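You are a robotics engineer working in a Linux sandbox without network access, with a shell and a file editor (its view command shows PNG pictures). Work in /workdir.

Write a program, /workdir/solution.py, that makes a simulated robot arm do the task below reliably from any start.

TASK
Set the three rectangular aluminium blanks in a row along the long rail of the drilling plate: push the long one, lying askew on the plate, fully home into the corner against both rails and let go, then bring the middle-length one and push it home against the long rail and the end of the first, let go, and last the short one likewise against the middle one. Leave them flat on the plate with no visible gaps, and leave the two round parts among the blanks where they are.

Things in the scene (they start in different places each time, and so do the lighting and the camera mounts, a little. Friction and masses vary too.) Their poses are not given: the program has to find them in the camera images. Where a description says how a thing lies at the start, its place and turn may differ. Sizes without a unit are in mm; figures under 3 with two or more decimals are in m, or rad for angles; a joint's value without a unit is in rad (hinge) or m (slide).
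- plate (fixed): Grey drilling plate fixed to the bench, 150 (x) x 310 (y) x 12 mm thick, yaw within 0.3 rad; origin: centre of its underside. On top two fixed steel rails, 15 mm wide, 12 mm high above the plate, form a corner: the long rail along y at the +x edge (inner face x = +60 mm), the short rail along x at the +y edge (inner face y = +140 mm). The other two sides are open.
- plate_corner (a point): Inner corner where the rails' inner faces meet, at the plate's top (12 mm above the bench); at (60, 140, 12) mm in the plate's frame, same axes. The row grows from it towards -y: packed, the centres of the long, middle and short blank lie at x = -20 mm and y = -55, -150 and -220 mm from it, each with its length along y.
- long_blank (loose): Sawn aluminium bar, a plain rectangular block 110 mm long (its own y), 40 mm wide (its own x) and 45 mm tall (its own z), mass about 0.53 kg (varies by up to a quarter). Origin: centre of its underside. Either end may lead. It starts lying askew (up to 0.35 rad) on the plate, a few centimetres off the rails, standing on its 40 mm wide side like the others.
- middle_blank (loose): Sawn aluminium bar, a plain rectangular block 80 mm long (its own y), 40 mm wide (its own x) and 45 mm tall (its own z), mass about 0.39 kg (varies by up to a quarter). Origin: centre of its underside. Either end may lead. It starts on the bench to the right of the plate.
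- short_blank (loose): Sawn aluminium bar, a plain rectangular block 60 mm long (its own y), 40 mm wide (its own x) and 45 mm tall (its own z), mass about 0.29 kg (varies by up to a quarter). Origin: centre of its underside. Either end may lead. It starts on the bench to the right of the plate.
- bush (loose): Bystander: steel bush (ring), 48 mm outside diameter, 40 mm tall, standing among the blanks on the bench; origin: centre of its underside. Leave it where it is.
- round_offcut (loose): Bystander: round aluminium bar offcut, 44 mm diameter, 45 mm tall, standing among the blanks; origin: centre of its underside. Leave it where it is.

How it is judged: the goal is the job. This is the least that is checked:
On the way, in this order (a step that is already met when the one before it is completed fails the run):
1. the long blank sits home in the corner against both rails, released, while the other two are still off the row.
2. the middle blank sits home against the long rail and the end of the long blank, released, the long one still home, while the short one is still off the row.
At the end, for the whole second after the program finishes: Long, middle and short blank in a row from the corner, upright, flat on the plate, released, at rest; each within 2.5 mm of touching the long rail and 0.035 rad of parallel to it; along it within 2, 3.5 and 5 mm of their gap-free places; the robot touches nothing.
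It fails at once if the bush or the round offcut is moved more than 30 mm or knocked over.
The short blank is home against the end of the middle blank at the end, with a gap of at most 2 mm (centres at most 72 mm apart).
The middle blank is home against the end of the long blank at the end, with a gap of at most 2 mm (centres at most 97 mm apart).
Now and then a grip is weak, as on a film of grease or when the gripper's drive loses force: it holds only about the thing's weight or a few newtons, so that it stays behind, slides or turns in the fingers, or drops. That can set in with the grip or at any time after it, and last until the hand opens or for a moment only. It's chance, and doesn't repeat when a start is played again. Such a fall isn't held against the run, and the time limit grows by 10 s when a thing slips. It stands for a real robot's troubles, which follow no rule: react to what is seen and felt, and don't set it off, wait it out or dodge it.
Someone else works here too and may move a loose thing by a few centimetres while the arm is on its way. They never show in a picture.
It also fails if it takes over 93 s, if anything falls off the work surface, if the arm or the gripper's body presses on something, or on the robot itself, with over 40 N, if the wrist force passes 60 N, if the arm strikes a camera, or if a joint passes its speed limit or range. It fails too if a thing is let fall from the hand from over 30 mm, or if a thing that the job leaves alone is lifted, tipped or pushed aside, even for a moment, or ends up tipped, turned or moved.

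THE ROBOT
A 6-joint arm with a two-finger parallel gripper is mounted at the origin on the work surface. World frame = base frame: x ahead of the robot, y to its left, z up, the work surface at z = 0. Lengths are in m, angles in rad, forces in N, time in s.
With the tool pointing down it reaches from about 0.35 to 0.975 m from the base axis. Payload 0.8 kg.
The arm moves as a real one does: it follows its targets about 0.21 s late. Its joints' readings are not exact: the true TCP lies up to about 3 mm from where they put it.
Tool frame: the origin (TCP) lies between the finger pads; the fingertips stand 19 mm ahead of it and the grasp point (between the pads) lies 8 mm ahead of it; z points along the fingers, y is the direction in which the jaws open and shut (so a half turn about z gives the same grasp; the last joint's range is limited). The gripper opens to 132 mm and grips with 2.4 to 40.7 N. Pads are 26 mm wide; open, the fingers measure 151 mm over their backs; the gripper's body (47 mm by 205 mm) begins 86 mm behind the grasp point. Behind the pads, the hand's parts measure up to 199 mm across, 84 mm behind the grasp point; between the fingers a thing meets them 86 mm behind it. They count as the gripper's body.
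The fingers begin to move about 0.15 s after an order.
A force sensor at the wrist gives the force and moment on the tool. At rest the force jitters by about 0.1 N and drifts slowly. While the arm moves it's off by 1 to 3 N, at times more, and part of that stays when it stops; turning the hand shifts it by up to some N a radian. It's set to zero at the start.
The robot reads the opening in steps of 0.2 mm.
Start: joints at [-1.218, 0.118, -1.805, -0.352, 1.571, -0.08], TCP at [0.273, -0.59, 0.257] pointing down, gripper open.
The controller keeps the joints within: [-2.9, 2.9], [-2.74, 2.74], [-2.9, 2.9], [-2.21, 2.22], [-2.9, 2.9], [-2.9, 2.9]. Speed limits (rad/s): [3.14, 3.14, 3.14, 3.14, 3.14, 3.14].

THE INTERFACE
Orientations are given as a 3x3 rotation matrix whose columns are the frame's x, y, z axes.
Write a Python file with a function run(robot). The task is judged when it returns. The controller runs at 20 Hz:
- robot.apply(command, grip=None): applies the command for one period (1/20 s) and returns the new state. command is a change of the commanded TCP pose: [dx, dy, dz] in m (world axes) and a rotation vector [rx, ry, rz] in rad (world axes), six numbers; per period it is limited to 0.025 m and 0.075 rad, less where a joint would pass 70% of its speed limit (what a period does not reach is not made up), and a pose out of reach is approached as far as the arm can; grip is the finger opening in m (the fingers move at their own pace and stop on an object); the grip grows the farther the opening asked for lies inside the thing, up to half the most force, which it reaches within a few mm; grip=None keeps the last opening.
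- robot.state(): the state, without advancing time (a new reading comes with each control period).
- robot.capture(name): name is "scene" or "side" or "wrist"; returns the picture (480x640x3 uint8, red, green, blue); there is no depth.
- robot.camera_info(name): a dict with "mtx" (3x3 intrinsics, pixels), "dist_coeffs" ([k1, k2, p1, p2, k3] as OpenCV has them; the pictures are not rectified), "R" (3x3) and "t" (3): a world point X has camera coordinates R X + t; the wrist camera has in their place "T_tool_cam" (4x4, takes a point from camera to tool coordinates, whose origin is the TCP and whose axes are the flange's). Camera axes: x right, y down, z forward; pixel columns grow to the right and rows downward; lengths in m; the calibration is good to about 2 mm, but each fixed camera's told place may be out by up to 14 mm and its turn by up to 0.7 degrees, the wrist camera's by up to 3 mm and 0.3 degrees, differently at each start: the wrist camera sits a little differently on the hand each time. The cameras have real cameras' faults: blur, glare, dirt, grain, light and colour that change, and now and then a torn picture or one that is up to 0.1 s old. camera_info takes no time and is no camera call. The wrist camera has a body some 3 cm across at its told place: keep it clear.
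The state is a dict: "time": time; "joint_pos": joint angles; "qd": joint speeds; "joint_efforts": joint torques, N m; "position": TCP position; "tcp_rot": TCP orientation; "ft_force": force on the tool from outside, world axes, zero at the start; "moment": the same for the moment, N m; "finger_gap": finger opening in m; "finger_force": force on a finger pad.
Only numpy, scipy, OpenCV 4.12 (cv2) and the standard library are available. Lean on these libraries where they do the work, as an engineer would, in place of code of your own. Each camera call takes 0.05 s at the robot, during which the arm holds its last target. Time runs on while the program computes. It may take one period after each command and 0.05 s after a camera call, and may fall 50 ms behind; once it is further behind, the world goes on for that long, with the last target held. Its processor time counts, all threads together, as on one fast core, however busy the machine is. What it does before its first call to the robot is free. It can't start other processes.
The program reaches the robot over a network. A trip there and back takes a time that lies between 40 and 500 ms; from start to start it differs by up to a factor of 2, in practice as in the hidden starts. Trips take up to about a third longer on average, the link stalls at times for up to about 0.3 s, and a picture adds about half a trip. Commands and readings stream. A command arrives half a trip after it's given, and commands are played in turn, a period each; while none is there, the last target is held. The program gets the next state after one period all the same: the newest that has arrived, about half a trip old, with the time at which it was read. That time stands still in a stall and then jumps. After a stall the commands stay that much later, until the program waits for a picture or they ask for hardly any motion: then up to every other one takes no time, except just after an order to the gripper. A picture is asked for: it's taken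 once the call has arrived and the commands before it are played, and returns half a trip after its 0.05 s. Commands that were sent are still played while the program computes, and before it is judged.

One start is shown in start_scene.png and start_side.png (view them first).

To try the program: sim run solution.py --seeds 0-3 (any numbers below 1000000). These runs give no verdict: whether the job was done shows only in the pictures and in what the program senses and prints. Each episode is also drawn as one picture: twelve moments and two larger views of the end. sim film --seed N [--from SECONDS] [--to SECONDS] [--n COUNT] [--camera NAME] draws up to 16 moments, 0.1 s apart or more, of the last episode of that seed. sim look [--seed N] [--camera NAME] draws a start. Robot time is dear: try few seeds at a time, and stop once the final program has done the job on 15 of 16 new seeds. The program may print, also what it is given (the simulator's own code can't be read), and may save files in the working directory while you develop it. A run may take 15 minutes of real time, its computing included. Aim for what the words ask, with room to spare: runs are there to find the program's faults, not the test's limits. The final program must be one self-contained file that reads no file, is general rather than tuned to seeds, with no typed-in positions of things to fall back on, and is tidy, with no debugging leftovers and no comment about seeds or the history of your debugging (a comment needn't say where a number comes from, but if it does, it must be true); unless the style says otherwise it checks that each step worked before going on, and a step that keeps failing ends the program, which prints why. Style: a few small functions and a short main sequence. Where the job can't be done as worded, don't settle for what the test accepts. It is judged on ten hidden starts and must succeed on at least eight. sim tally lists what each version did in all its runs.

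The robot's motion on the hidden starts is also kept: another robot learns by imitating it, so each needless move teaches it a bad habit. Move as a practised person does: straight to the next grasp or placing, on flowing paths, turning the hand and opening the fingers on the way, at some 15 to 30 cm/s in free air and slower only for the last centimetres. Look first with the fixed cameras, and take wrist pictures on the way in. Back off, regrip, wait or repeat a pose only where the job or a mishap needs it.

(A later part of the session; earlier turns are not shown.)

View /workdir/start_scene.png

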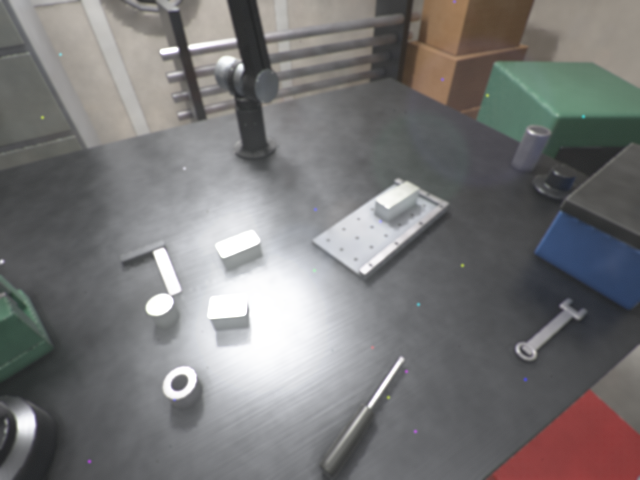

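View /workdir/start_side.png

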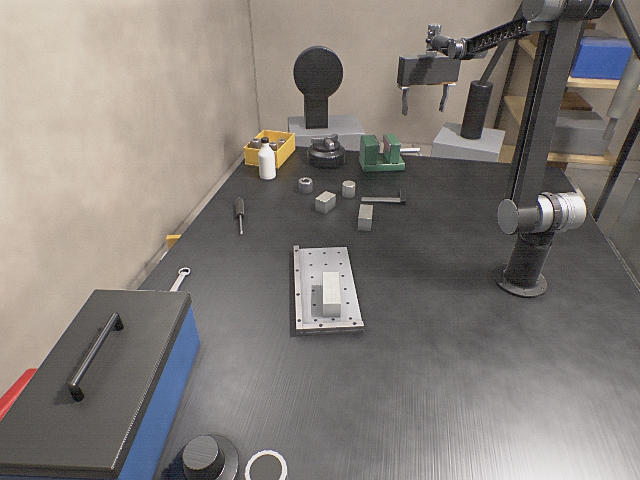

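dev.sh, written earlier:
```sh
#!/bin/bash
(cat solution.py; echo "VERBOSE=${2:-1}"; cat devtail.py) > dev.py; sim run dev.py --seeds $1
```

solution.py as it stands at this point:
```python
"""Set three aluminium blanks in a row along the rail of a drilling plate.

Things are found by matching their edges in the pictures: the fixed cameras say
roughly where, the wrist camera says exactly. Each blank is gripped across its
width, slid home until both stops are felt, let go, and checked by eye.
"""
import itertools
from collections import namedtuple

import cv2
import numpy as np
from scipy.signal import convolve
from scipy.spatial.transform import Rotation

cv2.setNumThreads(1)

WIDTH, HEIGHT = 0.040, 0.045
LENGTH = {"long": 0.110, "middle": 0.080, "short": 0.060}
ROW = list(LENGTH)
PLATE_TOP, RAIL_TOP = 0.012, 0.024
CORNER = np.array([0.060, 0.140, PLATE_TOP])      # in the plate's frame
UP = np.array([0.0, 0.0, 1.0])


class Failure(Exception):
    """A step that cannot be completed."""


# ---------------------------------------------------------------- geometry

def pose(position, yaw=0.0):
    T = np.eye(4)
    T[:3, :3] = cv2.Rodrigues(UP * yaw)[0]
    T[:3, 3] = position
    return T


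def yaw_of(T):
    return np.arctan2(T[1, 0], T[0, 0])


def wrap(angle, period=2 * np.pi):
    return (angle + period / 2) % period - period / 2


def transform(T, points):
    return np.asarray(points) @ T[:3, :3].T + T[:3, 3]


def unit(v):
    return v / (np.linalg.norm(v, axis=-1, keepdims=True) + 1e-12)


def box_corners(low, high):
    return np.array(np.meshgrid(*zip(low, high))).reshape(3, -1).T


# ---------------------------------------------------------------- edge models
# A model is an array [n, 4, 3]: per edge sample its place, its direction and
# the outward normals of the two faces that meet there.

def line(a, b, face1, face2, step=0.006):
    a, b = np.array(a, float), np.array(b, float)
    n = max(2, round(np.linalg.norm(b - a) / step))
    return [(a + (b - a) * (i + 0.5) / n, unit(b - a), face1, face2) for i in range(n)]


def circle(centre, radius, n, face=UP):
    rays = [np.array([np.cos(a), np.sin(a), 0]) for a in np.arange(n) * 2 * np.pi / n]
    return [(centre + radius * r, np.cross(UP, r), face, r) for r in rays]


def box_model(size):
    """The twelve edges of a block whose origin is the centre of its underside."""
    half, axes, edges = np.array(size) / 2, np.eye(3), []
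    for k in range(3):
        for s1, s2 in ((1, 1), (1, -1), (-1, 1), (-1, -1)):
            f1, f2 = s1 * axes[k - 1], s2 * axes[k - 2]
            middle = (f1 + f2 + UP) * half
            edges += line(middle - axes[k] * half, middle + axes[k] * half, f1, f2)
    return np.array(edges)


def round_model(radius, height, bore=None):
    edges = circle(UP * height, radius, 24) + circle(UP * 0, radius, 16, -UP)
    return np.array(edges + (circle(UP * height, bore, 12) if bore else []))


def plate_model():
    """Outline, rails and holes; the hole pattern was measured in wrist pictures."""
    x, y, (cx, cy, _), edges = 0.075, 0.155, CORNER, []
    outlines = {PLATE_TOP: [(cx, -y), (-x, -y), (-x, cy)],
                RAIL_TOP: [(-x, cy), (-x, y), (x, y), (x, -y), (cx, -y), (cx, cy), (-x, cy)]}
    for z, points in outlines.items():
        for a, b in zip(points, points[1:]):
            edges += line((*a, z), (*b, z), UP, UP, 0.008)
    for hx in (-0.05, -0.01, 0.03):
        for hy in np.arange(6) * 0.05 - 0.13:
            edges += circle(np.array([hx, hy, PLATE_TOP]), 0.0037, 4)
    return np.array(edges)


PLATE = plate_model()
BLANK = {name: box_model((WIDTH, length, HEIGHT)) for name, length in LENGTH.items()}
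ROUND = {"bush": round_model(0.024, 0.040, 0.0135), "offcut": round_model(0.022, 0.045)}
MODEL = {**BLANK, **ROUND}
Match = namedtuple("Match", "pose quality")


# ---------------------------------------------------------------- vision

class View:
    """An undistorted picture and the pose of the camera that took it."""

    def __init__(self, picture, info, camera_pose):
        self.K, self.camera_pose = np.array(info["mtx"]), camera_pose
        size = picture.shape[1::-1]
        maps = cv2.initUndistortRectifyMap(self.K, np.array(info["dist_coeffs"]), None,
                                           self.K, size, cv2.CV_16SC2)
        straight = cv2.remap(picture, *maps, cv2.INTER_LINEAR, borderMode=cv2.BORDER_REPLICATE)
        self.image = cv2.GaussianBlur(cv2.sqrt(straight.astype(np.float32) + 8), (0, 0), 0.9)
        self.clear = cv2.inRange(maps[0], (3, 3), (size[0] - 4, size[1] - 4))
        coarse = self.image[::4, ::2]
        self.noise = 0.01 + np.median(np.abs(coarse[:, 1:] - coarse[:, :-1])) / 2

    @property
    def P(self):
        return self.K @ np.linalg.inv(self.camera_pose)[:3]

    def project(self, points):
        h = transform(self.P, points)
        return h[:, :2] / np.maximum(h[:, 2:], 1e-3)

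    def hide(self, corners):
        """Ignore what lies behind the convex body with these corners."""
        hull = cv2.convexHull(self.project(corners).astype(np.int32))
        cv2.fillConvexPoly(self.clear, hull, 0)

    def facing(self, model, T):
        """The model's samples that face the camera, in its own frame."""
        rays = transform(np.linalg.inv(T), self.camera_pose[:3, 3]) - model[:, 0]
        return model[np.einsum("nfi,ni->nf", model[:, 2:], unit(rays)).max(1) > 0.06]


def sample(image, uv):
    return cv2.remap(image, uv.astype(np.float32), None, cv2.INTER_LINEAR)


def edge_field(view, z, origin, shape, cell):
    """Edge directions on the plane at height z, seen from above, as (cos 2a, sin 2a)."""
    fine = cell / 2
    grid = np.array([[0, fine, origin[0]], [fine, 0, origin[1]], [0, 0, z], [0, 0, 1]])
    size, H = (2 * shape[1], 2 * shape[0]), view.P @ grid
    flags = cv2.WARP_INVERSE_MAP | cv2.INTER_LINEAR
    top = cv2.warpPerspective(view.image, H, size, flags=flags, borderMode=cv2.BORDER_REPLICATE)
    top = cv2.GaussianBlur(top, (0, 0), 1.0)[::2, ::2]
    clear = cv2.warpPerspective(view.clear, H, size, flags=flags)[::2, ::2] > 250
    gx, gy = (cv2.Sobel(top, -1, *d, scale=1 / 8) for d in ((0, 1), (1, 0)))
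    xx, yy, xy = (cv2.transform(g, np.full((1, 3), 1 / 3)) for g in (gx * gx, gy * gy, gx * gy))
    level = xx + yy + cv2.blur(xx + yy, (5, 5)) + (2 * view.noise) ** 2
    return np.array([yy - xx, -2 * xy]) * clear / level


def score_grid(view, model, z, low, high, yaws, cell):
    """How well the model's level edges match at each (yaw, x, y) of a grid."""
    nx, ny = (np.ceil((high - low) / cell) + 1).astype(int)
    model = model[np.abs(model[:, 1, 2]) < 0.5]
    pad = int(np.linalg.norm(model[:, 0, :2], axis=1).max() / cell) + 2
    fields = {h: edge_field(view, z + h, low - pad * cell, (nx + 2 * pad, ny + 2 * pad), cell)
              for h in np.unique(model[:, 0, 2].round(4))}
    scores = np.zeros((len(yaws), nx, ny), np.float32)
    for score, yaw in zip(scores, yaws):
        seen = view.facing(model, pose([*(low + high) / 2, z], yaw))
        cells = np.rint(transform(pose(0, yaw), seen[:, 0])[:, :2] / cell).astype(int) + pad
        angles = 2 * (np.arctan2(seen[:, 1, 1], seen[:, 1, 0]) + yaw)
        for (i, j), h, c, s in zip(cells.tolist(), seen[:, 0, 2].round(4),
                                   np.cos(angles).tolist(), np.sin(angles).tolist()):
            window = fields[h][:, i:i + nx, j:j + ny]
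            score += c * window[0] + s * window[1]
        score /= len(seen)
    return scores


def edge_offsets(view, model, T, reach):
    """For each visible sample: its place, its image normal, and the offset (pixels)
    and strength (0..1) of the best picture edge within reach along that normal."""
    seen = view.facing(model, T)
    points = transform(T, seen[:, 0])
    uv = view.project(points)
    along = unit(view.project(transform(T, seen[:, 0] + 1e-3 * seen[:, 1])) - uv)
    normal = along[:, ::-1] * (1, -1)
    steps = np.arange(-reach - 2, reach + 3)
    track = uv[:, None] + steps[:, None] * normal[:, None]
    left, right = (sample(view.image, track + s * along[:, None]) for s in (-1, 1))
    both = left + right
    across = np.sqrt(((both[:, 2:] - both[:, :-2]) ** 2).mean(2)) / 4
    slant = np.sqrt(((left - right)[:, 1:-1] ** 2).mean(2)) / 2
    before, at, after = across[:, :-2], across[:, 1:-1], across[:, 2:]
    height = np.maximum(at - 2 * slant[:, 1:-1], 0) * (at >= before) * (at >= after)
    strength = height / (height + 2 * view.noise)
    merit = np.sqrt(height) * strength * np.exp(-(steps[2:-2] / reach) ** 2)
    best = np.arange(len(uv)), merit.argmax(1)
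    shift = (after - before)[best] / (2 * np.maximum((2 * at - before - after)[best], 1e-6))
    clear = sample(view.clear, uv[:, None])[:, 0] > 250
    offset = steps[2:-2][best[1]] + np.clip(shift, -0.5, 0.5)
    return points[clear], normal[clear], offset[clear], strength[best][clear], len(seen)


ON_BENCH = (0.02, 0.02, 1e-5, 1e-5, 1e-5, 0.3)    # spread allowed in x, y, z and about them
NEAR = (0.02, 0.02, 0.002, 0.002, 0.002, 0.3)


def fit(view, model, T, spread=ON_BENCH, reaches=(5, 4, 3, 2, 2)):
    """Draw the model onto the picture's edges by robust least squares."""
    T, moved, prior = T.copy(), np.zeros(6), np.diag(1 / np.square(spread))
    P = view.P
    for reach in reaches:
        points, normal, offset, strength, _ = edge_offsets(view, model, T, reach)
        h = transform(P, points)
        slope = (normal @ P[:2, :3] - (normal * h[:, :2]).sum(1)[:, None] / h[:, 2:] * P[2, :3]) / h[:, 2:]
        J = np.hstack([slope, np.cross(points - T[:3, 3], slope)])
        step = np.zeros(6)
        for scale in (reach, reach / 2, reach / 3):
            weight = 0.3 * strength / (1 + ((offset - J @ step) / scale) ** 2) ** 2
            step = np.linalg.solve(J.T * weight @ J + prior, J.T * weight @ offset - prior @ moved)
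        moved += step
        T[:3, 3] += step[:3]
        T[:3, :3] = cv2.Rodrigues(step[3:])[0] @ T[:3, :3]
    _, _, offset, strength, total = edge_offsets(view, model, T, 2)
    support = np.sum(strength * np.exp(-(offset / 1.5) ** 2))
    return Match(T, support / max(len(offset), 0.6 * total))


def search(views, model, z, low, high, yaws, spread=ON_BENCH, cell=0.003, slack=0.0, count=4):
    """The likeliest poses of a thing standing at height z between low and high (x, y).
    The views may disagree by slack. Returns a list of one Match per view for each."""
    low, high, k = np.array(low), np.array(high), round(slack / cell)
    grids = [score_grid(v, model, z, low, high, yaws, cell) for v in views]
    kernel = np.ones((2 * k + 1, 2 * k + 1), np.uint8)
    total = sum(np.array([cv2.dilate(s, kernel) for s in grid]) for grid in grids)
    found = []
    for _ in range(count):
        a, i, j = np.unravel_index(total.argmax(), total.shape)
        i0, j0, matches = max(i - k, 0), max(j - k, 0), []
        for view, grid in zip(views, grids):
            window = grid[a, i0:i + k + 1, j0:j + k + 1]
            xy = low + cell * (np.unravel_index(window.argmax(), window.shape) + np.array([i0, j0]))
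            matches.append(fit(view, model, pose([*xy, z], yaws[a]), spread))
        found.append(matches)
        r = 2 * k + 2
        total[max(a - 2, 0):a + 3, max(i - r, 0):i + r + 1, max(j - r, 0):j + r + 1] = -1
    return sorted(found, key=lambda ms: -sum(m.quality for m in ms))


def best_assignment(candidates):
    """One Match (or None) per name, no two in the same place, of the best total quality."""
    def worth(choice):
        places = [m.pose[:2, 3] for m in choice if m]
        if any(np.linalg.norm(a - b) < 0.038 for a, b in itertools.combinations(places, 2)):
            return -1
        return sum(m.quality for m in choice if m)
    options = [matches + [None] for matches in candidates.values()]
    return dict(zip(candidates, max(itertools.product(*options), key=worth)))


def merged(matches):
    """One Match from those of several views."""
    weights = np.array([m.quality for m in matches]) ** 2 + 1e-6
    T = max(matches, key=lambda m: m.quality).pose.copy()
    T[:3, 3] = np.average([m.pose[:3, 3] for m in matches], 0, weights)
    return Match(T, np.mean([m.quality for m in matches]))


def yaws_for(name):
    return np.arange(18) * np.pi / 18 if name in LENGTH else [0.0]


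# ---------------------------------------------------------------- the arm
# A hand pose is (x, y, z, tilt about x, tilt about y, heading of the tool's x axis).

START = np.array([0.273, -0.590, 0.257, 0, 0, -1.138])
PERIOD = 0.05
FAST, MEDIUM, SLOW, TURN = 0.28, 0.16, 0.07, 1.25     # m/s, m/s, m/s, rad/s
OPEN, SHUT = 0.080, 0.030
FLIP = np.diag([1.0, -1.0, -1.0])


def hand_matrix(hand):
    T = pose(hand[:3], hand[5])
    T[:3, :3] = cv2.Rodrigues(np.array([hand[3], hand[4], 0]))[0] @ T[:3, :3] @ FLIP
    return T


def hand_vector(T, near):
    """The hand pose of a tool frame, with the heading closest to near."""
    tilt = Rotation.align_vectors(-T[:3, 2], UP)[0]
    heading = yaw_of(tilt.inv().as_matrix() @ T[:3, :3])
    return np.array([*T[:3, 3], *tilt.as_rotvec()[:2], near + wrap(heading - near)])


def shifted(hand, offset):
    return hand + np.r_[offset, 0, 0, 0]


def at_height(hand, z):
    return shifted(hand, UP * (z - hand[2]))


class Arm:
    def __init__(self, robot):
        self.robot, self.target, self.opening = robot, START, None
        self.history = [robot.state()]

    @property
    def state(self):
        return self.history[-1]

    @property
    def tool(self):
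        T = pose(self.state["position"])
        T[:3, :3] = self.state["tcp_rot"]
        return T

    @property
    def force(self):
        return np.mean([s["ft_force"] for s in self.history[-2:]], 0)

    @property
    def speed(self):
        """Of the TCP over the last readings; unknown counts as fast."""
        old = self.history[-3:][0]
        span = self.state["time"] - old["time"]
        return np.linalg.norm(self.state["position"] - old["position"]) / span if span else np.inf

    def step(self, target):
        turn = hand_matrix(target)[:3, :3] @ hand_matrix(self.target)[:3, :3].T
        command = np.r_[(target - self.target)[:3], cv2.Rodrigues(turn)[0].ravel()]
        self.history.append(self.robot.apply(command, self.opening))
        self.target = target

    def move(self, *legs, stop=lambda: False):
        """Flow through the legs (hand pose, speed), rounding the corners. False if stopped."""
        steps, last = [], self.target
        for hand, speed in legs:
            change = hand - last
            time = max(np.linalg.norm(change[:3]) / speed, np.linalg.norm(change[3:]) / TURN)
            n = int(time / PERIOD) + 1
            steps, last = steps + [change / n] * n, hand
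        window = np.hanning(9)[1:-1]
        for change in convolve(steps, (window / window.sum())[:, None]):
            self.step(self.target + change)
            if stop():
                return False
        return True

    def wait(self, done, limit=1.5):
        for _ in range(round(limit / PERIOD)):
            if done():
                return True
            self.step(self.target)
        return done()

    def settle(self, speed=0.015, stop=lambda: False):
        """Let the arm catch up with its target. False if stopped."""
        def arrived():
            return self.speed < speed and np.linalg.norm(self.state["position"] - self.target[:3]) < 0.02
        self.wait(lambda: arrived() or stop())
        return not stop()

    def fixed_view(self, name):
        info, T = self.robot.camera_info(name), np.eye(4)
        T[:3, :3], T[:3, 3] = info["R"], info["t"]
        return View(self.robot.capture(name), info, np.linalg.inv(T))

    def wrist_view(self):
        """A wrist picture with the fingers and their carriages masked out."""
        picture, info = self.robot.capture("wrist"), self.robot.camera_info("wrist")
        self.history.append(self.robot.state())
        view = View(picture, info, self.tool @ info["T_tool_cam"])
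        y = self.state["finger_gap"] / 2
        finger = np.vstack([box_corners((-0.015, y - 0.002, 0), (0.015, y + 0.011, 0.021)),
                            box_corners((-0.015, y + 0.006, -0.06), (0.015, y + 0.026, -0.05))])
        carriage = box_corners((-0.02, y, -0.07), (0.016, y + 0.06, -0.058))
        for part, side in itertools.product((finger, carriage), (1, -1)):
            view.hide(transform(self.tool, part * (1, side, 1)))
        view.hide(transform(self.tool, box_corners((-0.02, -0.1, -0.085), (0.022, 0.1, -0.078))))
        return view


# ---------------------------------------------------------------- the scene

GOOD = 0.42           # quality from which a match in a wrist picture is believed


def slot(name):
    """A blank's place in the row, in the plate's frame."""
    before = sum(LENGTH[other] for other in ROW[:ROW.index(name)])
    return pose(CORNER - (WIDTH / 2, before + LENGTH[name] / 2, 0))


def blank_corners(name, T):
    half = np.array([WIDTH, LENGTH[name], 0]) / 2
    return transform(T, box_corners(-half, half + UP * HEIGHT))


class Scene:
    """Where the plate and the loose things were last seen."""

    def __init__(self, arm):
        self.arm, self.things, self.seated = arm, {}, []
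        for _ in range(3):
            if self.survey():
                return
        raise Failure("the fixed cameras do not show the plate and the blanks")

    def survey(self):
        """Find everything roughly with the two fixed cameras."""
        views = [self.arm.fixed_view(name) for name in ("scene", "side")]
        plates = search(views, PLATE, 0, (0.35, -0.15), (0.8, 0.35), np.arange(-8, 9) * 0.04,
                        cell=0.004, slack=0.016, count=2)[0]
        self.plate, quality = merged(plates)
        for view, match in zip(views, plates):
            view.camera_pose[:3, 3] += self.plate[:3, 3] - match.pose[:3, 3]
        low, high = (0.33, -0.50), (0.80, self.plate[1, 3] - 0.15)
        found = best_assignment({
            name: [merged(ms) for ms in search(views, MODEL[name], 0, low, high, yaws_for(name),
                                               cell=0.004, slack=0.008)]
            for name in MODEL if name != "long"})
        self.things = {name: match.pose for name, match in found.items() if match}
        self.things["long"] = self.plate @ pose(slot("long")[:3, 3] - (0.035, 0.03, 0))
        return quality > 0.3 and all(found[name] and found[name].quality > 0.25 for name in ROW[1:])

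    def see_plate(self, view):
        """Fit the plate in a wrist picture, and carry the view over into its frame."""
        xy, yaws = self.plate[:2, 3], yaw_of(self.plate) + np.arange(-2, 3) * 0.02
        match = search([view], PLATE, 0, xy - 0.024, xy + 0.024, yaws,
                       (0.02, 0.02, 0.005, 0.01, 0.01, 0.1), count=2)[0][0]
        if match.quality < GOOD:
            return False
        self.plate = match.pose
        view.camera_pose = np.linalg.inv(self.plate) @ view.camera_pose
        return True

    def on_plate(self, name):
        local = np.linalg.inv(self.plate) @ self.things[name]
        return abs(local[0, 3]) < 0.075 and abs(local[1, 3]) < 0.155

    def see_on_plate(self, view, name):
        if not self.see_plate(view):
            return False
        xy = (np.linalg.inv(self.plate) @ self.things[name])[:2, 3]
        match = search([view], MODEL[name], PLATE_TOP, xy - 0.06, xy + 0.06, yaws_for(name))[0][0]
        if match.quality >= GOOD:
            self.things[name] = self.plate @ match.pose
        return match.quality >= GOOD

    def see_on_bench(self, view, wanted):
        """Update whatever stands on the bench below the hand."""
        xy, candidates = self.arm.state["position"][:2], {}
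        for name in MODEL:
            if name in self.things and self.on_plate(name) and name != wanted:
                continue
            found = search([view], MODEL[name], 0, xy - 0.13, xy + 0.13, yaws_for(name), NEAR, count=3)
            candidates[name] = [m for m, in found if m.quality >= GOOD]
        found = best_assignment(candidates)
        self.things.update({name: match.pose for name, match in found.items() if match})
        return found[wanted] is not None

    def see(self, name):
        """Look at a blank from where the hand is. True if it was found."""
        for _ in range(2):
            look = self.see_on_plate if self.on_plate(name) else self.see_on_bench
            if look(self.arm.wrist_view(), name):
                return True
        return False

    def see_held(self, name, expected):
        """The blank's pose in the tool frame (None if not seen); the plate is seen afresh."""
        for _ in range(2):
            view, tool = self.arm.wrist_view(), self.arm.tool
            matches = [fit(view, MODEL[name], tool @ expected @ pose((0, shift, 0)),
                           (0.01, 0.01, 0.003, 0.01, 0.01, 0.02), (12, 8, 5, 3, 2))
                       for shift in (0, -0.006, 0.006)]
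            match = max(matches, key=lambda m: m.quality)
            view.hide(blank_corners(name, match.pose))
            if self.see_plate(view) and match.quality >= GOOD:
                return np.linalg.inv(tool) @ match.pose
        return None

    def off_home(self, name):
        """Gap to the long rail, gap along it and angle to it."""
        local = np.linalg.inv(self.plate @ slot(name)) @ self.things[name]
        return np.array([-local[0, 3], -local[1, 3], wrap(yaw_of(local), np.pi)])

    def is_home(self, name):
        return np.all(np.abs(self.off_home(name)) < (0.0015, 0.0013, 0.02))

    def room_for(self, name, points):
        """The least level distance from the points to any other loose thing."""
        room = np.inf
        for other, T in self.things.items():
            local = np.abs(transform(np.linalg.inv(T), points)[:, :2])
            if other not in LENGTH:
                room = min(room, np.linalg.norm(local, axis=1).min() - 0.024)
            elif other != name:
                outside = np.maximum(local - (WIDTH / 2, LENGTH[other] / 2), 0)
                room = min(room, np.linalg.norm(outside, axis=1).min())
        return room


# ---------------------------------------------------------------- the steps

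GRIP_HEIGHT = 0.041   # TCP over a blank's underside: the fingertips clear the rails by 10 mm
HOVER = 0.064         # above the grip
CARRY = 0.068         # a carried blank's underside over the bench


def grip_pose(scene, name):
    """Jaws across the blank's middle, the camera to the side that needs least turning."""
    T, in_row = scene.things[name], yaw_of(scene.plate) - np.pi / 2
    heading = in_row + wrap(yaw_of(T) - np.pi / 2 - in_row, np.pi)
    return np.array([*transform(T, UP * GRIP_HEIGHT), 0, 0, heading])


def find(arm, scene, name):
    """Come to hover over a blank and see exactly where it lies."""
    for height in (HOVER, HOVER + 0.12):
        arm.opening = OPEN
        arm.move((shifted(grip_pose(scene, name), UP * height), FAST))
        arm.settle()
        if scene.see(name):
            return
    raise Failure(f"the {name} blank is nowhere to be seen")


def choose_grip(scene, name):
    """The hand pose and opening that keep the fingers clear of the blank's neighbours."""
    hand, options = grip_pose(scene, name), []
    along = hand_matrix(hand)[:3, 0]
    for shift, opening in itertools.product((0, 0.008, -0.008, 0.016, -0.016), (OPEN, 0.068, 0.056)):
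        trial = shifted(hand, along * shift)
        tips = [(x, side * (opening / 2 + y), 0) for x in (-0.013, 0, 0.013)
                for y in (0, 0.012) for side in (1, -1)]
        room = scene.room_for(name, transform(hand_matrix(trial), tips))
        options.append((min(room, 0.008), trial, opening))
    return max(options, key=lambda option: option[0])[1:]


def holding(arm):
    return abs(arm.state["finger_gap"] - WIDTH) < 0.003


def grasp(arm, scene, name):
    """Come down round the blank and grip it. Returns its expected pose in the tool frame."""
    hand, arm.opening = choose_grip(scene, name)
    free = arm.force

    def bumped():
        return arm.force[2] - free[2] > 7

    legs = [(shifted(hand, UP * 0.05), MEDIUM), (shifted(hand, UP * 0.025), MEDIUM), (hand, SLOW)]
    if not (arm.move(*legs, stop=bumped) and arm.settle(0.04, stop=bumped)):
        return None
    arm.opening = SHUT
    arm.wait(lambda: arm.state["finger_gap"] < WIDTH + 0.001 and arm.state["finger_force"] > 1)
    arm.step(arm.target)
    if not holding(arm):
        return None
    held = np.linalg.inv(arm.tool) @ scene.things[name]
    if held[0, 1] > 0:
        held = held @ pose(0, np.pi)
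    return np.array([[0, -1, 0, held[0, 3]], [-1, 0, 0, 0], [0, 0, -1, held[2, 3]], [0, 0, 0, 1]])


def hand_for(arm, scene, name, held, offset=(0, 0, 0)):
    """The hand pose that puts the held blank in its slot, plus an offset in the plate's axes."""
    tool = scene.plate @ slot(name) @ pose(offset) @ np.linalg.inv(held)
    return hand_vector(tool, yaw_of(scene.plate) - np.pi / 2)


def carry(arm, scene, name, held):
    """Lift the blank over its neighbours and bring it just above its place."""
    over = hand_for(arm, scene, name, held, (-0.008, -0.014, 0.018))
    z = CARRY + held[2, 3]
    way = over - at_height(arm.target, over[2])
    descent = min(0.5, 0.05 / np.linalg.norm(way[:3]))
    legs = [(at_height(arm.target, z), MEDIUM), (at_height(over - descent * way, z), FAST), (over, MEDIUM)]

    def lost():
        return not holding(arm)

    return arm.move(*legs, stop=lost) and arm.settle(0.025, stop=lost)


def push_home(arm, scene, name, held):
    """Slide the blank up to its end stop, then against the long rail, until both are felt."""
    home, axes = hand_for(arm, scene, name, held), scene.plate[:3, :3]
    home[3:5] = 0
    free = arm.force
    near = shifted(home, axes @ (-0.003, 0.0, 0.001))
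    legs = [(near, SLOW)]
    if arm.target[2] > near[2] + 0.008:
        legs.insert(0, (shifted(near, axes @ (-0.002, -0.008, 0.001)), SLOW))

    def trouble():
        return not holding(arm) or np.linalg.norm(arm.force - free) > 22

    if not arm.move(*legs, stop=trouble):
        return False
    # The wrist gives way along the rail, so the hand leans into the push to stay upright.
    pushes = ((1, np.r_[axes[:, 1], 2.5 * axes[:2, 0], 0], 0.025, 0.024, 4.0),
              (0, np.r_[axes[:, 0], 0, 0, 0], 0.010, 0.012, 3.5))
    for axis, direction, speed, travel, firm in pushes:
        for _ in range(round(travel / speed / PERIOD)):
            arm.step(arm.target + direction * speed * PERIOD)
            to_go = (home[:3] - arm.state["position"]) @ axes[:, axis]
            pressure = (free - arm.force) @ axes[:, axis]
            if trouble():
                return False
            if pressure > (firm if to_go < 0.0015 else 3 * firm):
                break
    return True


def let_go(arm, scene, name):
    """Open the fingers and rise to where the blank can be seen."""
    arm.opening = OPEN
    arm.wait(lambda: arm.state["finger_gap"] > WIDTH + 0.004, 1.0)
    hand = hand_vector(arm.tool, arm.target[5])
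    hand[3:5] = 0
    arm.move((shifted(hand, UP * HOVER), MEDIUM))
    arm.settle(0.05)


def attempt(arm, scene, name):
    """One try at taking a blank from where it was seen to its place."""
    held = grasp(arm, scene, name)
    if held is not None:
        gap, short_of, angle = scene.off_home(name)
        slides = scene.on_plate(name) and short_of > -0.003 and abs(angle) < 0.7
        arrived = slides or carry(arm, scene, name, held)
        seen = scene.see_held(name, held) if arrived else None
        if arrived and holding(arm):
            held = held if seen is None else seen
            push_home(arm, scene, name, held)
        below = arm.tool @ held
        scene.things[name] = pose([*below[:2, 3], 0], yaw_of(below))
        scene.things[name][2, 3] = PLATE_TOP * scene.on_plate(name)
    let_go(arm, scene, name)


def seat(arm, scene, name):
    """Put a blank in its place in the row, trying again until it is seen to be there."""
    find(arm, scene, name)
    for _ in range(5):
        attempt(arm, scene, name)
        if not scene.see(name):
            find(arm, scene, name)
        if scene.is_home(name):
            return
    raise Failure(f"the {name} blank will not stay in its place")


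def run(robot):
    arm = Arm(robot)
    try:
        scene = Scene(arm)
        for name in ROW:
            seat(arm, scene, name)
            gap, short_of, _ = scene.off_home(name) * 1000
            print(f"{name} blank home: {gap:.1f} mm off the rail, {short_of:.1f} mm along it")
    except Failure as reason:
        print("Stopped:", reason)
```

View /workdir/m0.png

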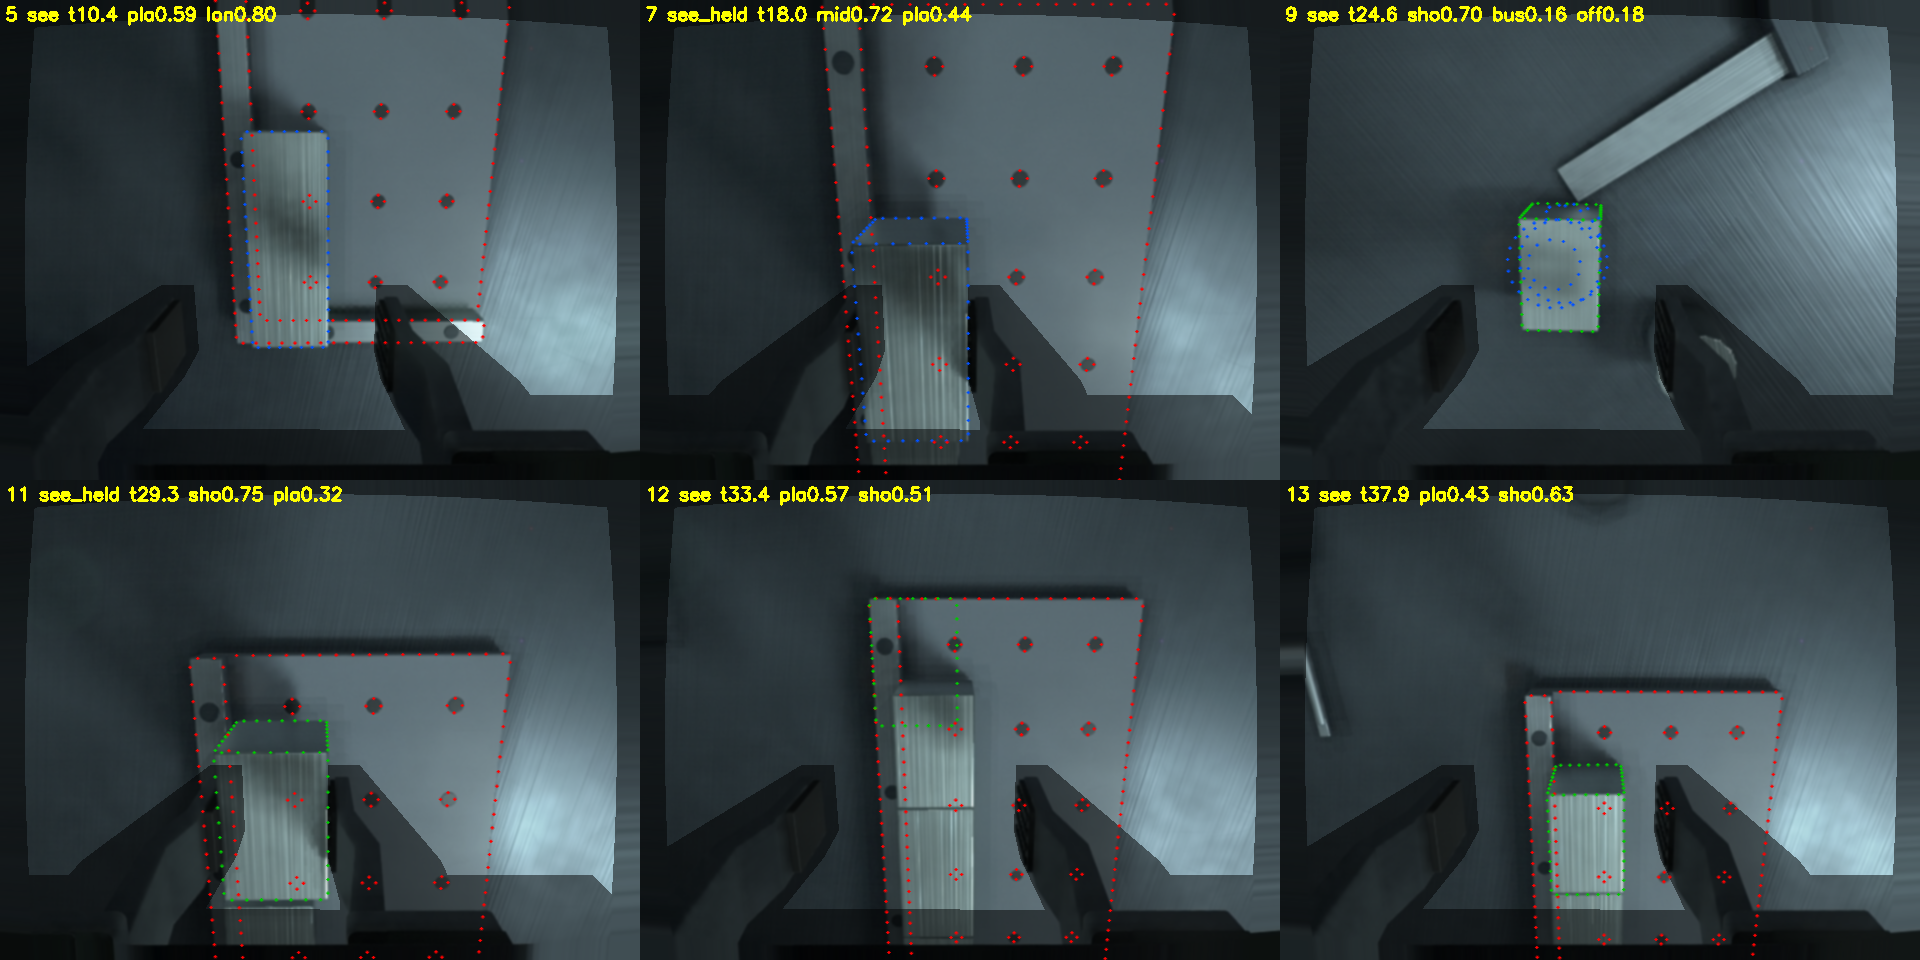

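```bash
cd /workdir; cat > ed.py <<'E'
def edit(*pairs):
    s=open('/workdir/solution.py').read()
    for a,b in pairs:
        if isinstance(a,tuple):
            i=s.index(a[0]);j=s.index(a[1],i);s=s[:i]+b+s[j:]
        else:
            assert s.count(a)==1,(s.count(a),a);s=s.replace(a,b)
    open('/workdir/solution.py','w').write(s)
E
python3 - <<'E'
from ed import edit
edit(("from scipy.signal","from scipy.ndimage import uniform_filter1d\nfrom scipy.signal"),
(("    _, _, offset, strength, total = edge_offsets","def search"),'''    return Match(T, quality_of(view, model, T))


def quality_of(view, model, T):
    """0..1: how well the picture bears the model out; a missing stretch of edge costs much."""
    _, _, offset, strength, total = edge_offsets(view, model, T, 2)
    if len(offset) < 10:
        return 0.0
    support = uniform_filter1d(strength * np.exp(-(offset / 1.5) ** 2), 5)
    in_sight = min(1.0, len(offset) / min(0.6 * total, 50))
    return in_sight * (np.exp(np.mean(np.log(support + 0.1))) - 0.1)


'''),
("        r = 2 * k + 2\n","        r = 2 * k + 3\n"),
(("    def see_on_plate","    def see(self"),'''    def candidates(self, view, name, expected, centre, reach, spread):
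        """Believable matches of a thing, marked down for lying far from where it was."""
        found = [m for m, in search([view], MODEL[name], centre[2], centre[:2] - reach,
                                    centre[:2] + reach, yaws_for(name), spread, count=6)]
        found.append(fit(view, MODEL[name], expected, spread, (9, 6, 4, 3, 2)))
        found = [Match(T, quality - np.linalg.norm((T - expected)[:2, 3])) for T, quality in found]
        return sorted((m for m in found if m.quality >= GOOD), key=lambda m: -m.quality)[:3]

    def see_on_plate(self, view, name):
        before = np.linalg.inv(self.plate) @ self.things[name]
        expected = pose([*before[:2, 3], PLATE_TOP], yaw_of(before))
        if not self.see_plate(view):
            return False
        found = self.candidates(view, name, expected, expected[:3, 3], 0.06, ON_BENCH)
        if found:
            self.things[name] = self.plate @ found[0].pose
        return bool(found)

    def see_on_bench(self, view, wanted):
        """Update whatever stands on the bench below the hand."""
        centre = self.arm.state["position"] * (1, 1, 0)
        found = best_assignment({name: self.candidates(view, name, T, centre, 0.12, NEAR)
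                                 for name, T in self.things.items() if not self.on_plate(name)})
        self.things.update({name: match.pose for name, match in found.items() if match})
        return found[wanted] is not None

'''),
("GOOD = 0.42 ","GOOD = 0.33 "),
("quality > 0.3 and all(found[name] and found[name].quality > 0.25","quality > 0.2 and all(found[name] and found[name].quality > 0.2"),
("axes @ (-0.003, 0.0, 0.001))","axes @ (-0.002, 0.0, 0.0))"),
("axes @ (-0.002, -0.008, 0.001)","axes @ (-0.003, -0.008, 0.002)"),
(("    pushes = (","def attempt"),'''    rates = np.array([np.r_[axes[:, 0], 0, 0, 0] * 0.011,
                      np.r_[axes[:, 1], 2.5 * axes[:2, 0], 0] * 0.020])
    felt = np.zeros(2, bool)
    for _ in range(26):
        arm.step(arm.target + ~felt @ rates * PERIOD)
        to_go = (home[:3] - arm.state["position"]) @ axes[:, :2]
        pressure = (free - arm.force) @ axes[:, :2]
        felt |= pressure > np.where(to_go < 0.001, 2.5, 9)
        if trouble() or felt.all():
            break
    return felt.all()


def let_go(arm, scene, name):
    """Ease off while the fingers open, and rise to where the blank can be seen."""
    arm.opening = OPEN
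    hand = hand_vector(arm.tool, arm.target[5])
    for _ in range(4):
        arm.step(arm.target + np.clip(0.4 * (hand - arm.target), -0.02, 0.02))
    hand[3:5] = 0
    arm.move((shifted(hand, UP * HOVER), MEDIUM))
    arm.settle(0.05)


'''),
("return np.all(np.abs(self.off_home(name)) < (0.0015, 0.0013, 0.02))","return np.all(np.abs(self.off_home(name) - (0, -0.0007, 0)) < (0.0016, 0.0014, 0.02))"))
E
./dev.sh 0-5
```

```text
seed 0: ran (29.77 s, 0.9 s of it while the program computed)
  peaks (forces smoothed over 0.04 s; joint_speed as a share of its limit): {'wrist_N': 18.89, 'joint_speed': 0.46}
  printed:
    long blank home: 0.3 mm off the rail, -0.7 mm along it
    middle blank home: 0.3 mm off the rail, -0.6 mm along it
    short blank home: 0.4 mm off the rail, -0.8 mm along it
    data/r_238774.pkl
      0.0-  0.6 survey [] -> True 
      4.3-  4.5 see ['long'] -> True xyz [593.5 112.9  14.1] R2 [-0.001 -0.001  1.   ] off [  40.9   42.6 -309.4]
      0.6-  4.5 find ['long'] -> None 
      4.5-  6.2 grasp ['long'] -> xyz [-0.3  0.  41.8] R2 [ 0.  0. -1.] 
      6.2-  6.4 see_held ['long'] -> xyz [-0.3  0.8 43.5] R2 [ 0.001  0.001 -1.   ] 
      6.4-  8.2 push_home ['long'] -> True 
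      8.2-  9.3 let_go ['long'] -> None 
      9.3-  9.4 see ['long'] -> True xyz [624.8 158.9  14.6] R2 [-0.001  0.003  1.   ] off [ 0.3 -0.7  1.7]
     11.9- 12.1 see ['middle'] -> True xyz [ 506.5 -303.6    1.2] R2 [ 0. -0.  1.] off [206.1 335.  377.9]
      9.4- 12.1 find ['middle'] -> None 
     12.1- 13.9 grasp ['middle'] -> xyz [ 0.2  0.  41.7] R2 [ 0.  0. -1.] 
     13.9- 16.6 carry ['middle'] -> True 
     16.6- 16.8 see_held ['middle'] -> xyz [-0.6  0.5 41.5] R2 [-0.006  0.001 -1.   ] 
     16.8- 18.2 push_home ['middle'] -> True 
     18.2- 19.4 let_go ['middle'] -> None 
     19.4- 19.6 see ['middle'] -> True xyz [642.8  69.1  14.1] R2 [-0.002  0.003  1.   ] off [ 0.3 -0.6 -1.6]
     21.1- 21.3 see ['short'] -> True xyz [ 574.4 -178.     1.1] R2 [-0. -0.  1.] off [ 115.7  158.4 -471.7]
     19.6- 21.3 find ['short'] -> None 
     21.3- 23.0 grasp ['short'] -> xyz [ 0.2  0.  41.9] R2 [ 0.  0. -1.] 
     23.0- 25.1 carry ['short'] -> True 
     25.1- 25.3 see_held ['short'] -> xyz [-0.7  0.3 42. ] R2 [-0.004  0.002 -1.   ] 
     25.3- 26.9 push_home ['short'] -> True 
     26.9- 28.2 let_go ['short'] -> None 
     28.2- 28.4 see ['short'] -> True xyz [656.3  -1.5  13.7] R2 [-0.001  0.003  1.   ] off [ 0.4 -0.8 -0.3]
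seed 1: ran (31.1 s, 0.84 s of it while the program computed)
  peaks (forces smoothed over 0.04 s; joint_speed as a share of its limit): {'wrist_N': 18.64, 'joint_speed': 0.53}
  printed:
    long blank home: 0.4 mm off the rail, -0.5 mm along it
    middle blank home: 0.4 mm off the rail, -1.2 mm along it
    short blank home: 0.4 mm off the rail, -1.1 mm along it
    data/r_274041.pkl
      0.0-  0.6 survey [] -> True 
      4.3-  4.5 see ['long'] -> True xyz [546.5 135.2  13.9] R2 [-0.001 -0.001  1.   ] off [ 43.4  25.9 205.4]
      0.6-  4.5 find ['long'] -> None 
      4.5-  6.3 grasp ['long'] -> xyz [-0.5  0.  41.4] R2 [ 0.  0. -1.] 
      6.3-  6.5 see_held ['long'] -> xyz [-2.1 -2.5 43.3] R2 [ 0.003  0.002 -1.   ] 
      6.5-  8.1 push_home ['long'] -> True 
      8.1-  9.3 let_go ['long'] -> None 
      9.3-  9.5 see ['long'] -> True xyz [583.6 169.4  14. ] R2 [-0.002 -0.     1.   ] off [ 0.4 -0.5  1.7]
     12.1- 12.4 see ['middle'] -> True xyz [ 595.9 -314.5   -0.9] R2 [ 0. -0.  1.] off [ 78.2 382.3 469.6]
      9.5- 12.4 find ['middle'] -> None 
     12.4- 14.1 grasp ['middle'] -> xyz [-0.5  0.  41.6] R2 [ 0.  0. -1.] 
     14.1- 16.9 carry ['middle'] -> True 
     16.9- 17.1 see_held ['middle'] -> xyz [-0.  -2.5 40.4] R2 [-0.002  0.002 -1.   ] 
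     17.1- 18.5 push_home ['middle'] -> True 
     18.5- 19.7 let_go ['middle'] -> None 
     19.7- 19.9 see ['middle'] -> True xyz [601.3  76.2  13.6] R2 [-0.001  0.002  1.   ] off [ 0.4 -1.2  4.5]
     22.1- 22.4 see ['short'] -> True xyz [ 469.8 -295.3   -0.8] R2 [0. 0. 1.] off [ 198.4  269.4 -869.4]
     19.9- 22.4 find ['short'] -> None 
     22.4- 24.1 grasp ['short'] -> xyz [-0.5  0.  41.5] R2 [ 0.  0. -1.] 
     24.1- 26.6 carry ['short'] -> True 
     26.6- 26.8 see_held ['short'] -> xyz [ 0.2 -2.6 39.6] R2 [-0.001  0.001 -1.   ] 
     26.8- 28.3 push_home ['short'] -> True 
     28.3- 29.5 let_go ['short'] -> None 
     29.5- 29.8 see ['short'] -> True xyz [614.4   7.7  13.7] R2 [-0.    -0.001  1.   ] off [ 0.4 -1.1  6.1]
seed 2: ran (36.92 s, 0.77 s of it while the program computed)
  peaks (forces smoothed over 0.04 s; joint_speed as a share of its limit): {'wrist_N': 26.8, 'joint_speed': 0.51}; upsets: ['middle_blank was moved 19 mm at 17.2 s']
  printed:
    long blank home: -0.3 mm off the rail, -0.5 mm along it
    middle blank home: -0.7 mm off the rail, -1.1 mm along it
    short blank home: -0.5 mm off the rail, -1.4 mm along it
    data/r_222307.pkl
      0.0-  0.5 survey [] -> True 
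      4.4-  4.6 see ['long'] -> True xyz [554.2 186.1  12.9] R2 [ 0.    -0.002  1.   ] off [  46.1   27.6 -308.1]
      0.5-  4.6 find ['long'] -> None 
      4.6-  6.4 grasp ['long'] -> xyz [-0.9  0.  41.9] R2 [ 0.  0. -1.] 
      6.4-  6.6 see_held ['long'] -> xyz [-1.1  0.5 43.6] R2 [ 0.001 -0.001 -1.   ] 
      6.6-  8.6 push_home ['long'] -> True 
      8.6-  9.6 let_go ['long'] -> None 
      9.6- 10.0 see ['long'] -> True xyz [606.8 205.5  12.6] R2 [-0.001  0.001  1.   ] off [-0.7 -4.5 -0.9]
     10.0- 11.6 grasp ['long'] -> xyz [-0.   0.  41.6] R2 [ 0.  0. -1.] 
     11.6- 13.0 carry ['long'] -> True 
     13.0- 13.1 see_held ['long'] -> xyz [ 4.1  0.1 44.4] R2 [-0.001  0.001 -1.   ] 
     13.1- 14.4 push_home ['long'] -> True 
     14.4- 15.6 let_go ['long'] -> None 
     15.6- 15.8 see ['long'] -> True xyz [605.7 200.9  13.7] R2 [-0.001  0.001  1.   ] off [ -0.3  -0.5 -11.8]
     18.1- 18.3 see ['middle'] -> True xyz [ 6.623e+02 -2.221e+02 -6.000e-01] R2 [-0.  0.  1.] off [-160.3  300.1 -433. ]
     15.8- 18.3 find ['middle'] -> None 
     18.3- 20.3 grasp ['middle'] -> xyz [-0.3  0.  41.7] R2 [ 0.  0. -1.] 
     20.3- 22.8 carry ['middle'] -> True 
     22.8- 23.0 see_held ['middle'] -> xyz [-0.4  0.3 40.8] R2 [-0.005  0.001 -1.   ] 
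     23.0- 24.2 push_home ['middle'] -> True 
     24.2- 25.4 let_go ['middle'] -> None 
     25.4- 25.6 see ['middle'] -> True xyz [582.7 109.5  16. ] R2 [0.001 0.006 1.   ] off [-0.7 -1.1 -3.6]
     27.8- 28.1 see ['short'] -> True xyz [ 469.6 -289.1   -1.5] R2 [0. 0. 1.] off [ 10.  343.  566.3]
     25.6- 28.1 find ['short'] -> None 
     28.1- 29.9 grasp ['short'] -> xyz [ 0.2  0.  41.7] R2 [ 0.  0. -1.] 
     29.9- 32.6 carry ['short'] -> True 
     32.6- 32.8 see_held ['short'] -> xyz [-0.3  0.2 40.7] R2 [-0.005  0.001 -1.   ] 
     32.8- 34.1 push_home ['short'] -> True 
     34.1- 35.4 let_go ['short'] -> None 
     35.4- 35.6 see ['short'] -> True xyz [565.6  42.2  12.4] R2 [0.001 0.002 1.   ] off [ -0.5  -1.4 -12.6]
seed 3: ran (27.04 s, 0.82 s of it while the program computed)
  peaks (forces smoothed over 0.04 s; joint_speed as a share of its limit): {'wrist_N': 37.36, 'joint_speed': 0.41}; upsets: ['middle_blank was moved 25 mm at 1.6 s']
  printed:
    Stopped: the long blank will not stay in its place
    data/r_233764.pkl
      0.0-  0.6 survey [] -> True 
      4.0-  4.2 see ['long'] -> True xyz [478.3  92.5  14.6] R2 [-0.002 -0.002  1.   ] off [ 43.8  39.4 310.5]
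      0.6-  4.2 find ['long'] -> None 
      4.2-  6.0 grasp ['long'] -> xyz [-0.4  0.  41.5] R2 [ 0.  0. -1.] 
      6.0-  6.2 see_held ['long'] -> xyz [-0.5 -0.8 41.7] R2 [ 0.001 -0.    -1.   ] 
      6.2-  7.8 push_home ['long'] -> False 
      7.8-  9.0 let_go ['long'] -> None 
      9.0-  9.2 see ['long'] -> True xyz [523.8 118.4  14.3] R2 [-0.002  0.     1.   ] off [-0.4 10.3 -1.2]
      9.2- 10.8 grasp ['long'] -> xyz [ 0.1  0.  41.3] R2 [ 0.  0. -1.] 
     10.8- 10.9 see_held ['long'] -> xyz [-1.  -0.5 41.7] R2 [ 0.001 -0.    -1.   ] 
     10.9- 12.0 push_home ['long'] -> False 
     12.0- 13.2 let_go ['long'] -> None 
     13.2- 13.4 see ['long'] -> True xyz [523.8 118.5  14.3] R2 [-0.002 -0.     1.   ] off [-0.4 10.  -2.9]
     13.4- 15.1 grasp ['long'] -> xyz [ 0.2  0.  41.2] R2 [ 0.  0. -1.] 
     15.1- 15.2 see_held ['long'] -> xyz [-1.2 -0.5 41.7] R2 [ 0.    -0.001 -1.   ] 
     15.2- 16.2 push_home ['long'] -> False 
     16.2- 17.4 let_go ['long'] -> None 
     17.4- 17.6 see ['long'] -> True xyz [523.6 119.1  14.6] R2 [-0.002  0.     1.   ] off [-0.4  9.7 -2.4]
     17.6- 19.1 grasp ['long'] -> xyz [ 0.1  0.  41.3] R2 [ 0.  0. -1.] 
     19.1- 19.3 see_held ['long'] -> xyz [-1.  -0.5 41.9] R2 [ 0.001 -0.001 -1.   ] 
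     19.3- 20.3 push_home ['long'] -> False 
     20.3- 21.5 let_go ['long'] -> None 
     21.5- 21.6 see ['long'] -> True xyz [523.7 119.3  14.5] R2 [-0.002  0.001  1.   ] off [-0.4  9.2 -2.2]
     21.6- 23.2 grasp ['long'] -> xyz [ 0.   0.  41.3] R2 [ 0.  0. -1.] 
     23.2- 23.4 see_held ['long'] -> xyz [-1.3 -0.5 42. ] R2 [ 0.001 -0.001 -1.   ] 
     23.4- 24.4 push_home ['long'] -> False 
     24.4- 25.6 let_go ['long'] -> None 
     25.6- 25.7 see ['long'] -> True xyz [523.7 119.7  14.5] R2 [-0.002  0.     1.   ] off [-0.4  9.   0.2]
seed 4: ran (30.08 s, 0.77 s of it while the program computed)
  peaks (forces smoothed over 0.04 s; joint_speed as a share of its limit): {'wrist_N': 23.78, 'joint_speed': 0.38}
  printed:
    long blank home: 0.1 mm off the rail, -0.3 mm along it
    middle blank home: 0.1 mm off the rail, -0.8 mm along it
    short blank home: 0.4 mm off the rail, -0.9 mm along it
    data/r_237252.pkl
      0.0-  0.6 survey [] -> True 
      4.4-  4.6 see ['long'] -> True xyz [547.6 182.6  10.7] R2 [-0.003 -0.002  1.   ] off [41.9 48.2 20.9]
      0.6-  4.6 find ['long'] -> None 
      4.6-  6.4 grasp ['long'] -> xyz [-0.2  0.  41.7] R2 [ 0.  0. -1.] 
      6.4-  6.5 see_held ['long'] -> xyz [ 0.8 -0.8 44. ] R2 [-0.003 -0.    -1.   ] 
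      6.5-  8.3 push_home ['long'] -> True 
      8.3-  9.5 let_go ['long'] -> None 
      9.5-  9.7 see ['long'] -> True xyz [593.2 225.8  11.2] R2 [-0.003 -0.002  1.   ] off [ 0.1 -0.3  4.1]
     12.0- 12.3 see ['middle'] -> True xyz [ 514.5 -201.1   -1.7] R2 [0. 0. 1.] off [  47.5  336.2 -279.3]
      9.7- 12.3 find ['middle'] -> None 
     12.3- 14.0 grasp ['middle'] -> xyz [ 0.7  0.  41.6] R2 [ 0.  0. -1.] 
     14.0- 16.5 carry ['middle'] -> True 
     16.5- 16.7 see_held ['middle'] -> xyz [ 0.5 -0.4 42. ] R2 [-0.003 -0.    -1.   ] 
     16.7- 18.0 push_home ['middle'] -> True 
     18.0- 19.2 let_go ['middle'] -> None 
     19.2- 19.4 see ['middle'] -> True xyz [585.9 132.   11.3] R2 [-0.001 -0.001  1.   ] off [ 0.1 -0.8  7.6]
     21.4- 21.6 see ['short'] -> True xyz [ 656.1 -207.    -1.7] R2 [-0.  0.  1.] off [-94.8 262.2 781.5]
     19.4- 21.6 find ['short'] -> None 
     21.6- 23.5 grasp ['short'] -> xyz [ 0.   0.  41.6] R2 [ 0.  0. -1.] 
     23.5- 25.9 carry ['short'] -> True 
     25.9- 26.0 see_held ['short'] -> xyz [-0.5 -0.4 42.8] R2 [-0.003 -0.    -1.   ] 
     26.0- 27.4 push_home ['short'] -> True 
     27.4- 28.6 let_go ['short'] -> None 
     28.6- 28.8 see ['short'] -> True xyz [580.4  61.7  11.5] R2 [-0.002 -0.002  1.   ] off [ 0.4 -0.9 18.1]
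seed 5: ran (32.25 s, 0.88 s of it while the program computed)
  peaks (forces smoothed over 0.04 s; joint_speed as a share of its limit): {'wrist_N': 26.09, 'joint_speed': 0.29}
  printed:
    long blank home: 0.4 mm off the rail, -0.7 mm along it
    middle blank home: 0.2 mm off the rail, -1.1 mm along it
    short blank home: 0.4 mm off the rail, -0.4 mm along it
    data/r_253502.pkl
      0.0-  0.6 survey [] -> True 
      4.5-  4.7 see ['long'] -> True xyz [544.2 206.   11.9] R2 [-0.001 -0.     1.   ] off [  59.3   37.9 -330.6]
      0.6-  4.7 find ['long'] -> None 
      4.7-  6.6 grasp ['long'] -> xyz [-0.3  0.  41.7] R2 [ 0.  0. -1.] 
      6.6-  6.7 see_held ['long'] -> xyz [-0.6  0.4 43.5] R2 [ 0.     0.002 -1.   ] 
      6.7-  8.7 push_home ['long'] -> True 
      8.7-  9.9 let_go ['long'] -> None 
      9.9- 10.1 see ['long'] -> True xyz [607.  236.5  12.2] R2 [-0.001  0.001  1.   ] off [ 0.4 -0.7 -1.7]
     12.9- 13.2 see ['middle'] -> True xyz [ 579.2 -366.8   -1.3] R2 [0. 0. 1.] off [ -53.2  505.8 -216.5]
     10.1- 13.2 find ['middle'] -> None 
     13.2- 14.9 grasp ['middle'] -> xyz [-0.9  0.  41.7] R2 [ 0.  0. -1.] 
     14.9- 18.0 carry ['middle'] -> True 
     18.0- 18.1 see_held ['middle'] -> xyz [-1.2  0.2 41.5] R2 [-0.004  0.001 -1.   ] 
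     18.1- 19.4 push_home ['middle'] -> True 
     19.4- 20.5 let_go ['middle'] -> None 
     20.5- 20.7 see ['middle'] -> True xyz [595.  142.3  12.1] R2 [0.    0.003 1.   ] off [ 0.2 -1.1 -0.9]
     23.3- 23.6 see ['short'] -> True xyz [ 493.1 -357.    -3.1] R2 [-0.  0.  1.] off [ 32.8 437.4 588.5]
     20.7- 23.6 find ['short'] -> None 
     23.6- 25.2 grasp ['short'] -> xyz [-0.1  0.  41.6] R2 [ 0.  0. -1.] 
     25.2- 28.1 carry ['short'] -> True 
     28.1- 28.2 see_held ['short'] -> xyz [ 0.3  0.2 40.6] R2 [-0.004  0.001 -1.   ] 
     28.2- 29.6 push_home ['short'] -> True 
     29.6- 30.7 let_go ['short'] -> None 
     30.7- 30.9 see ['short'] -> True xyz [585.8  71.7  11.7] R2 [-0.     0.001  1.   ] off [ 0.4 -0.4 -9.5]
seed 0 drawn, picture: /workdir/pics/film_16_0.png
seed 1 drawn, picture: /workdir/pics/film_16_1.png
seed 2 drawn, picture: /workdir/pics/film_16_2.png
seed 3 drawn, picture: /workdir/pics/film_16_3.png
seed 4 drawn, picture: /workdir/pics/film_16_4.png
seed 5 drawn, picture: /workdir/pics/film_16_5.png
6 run
```

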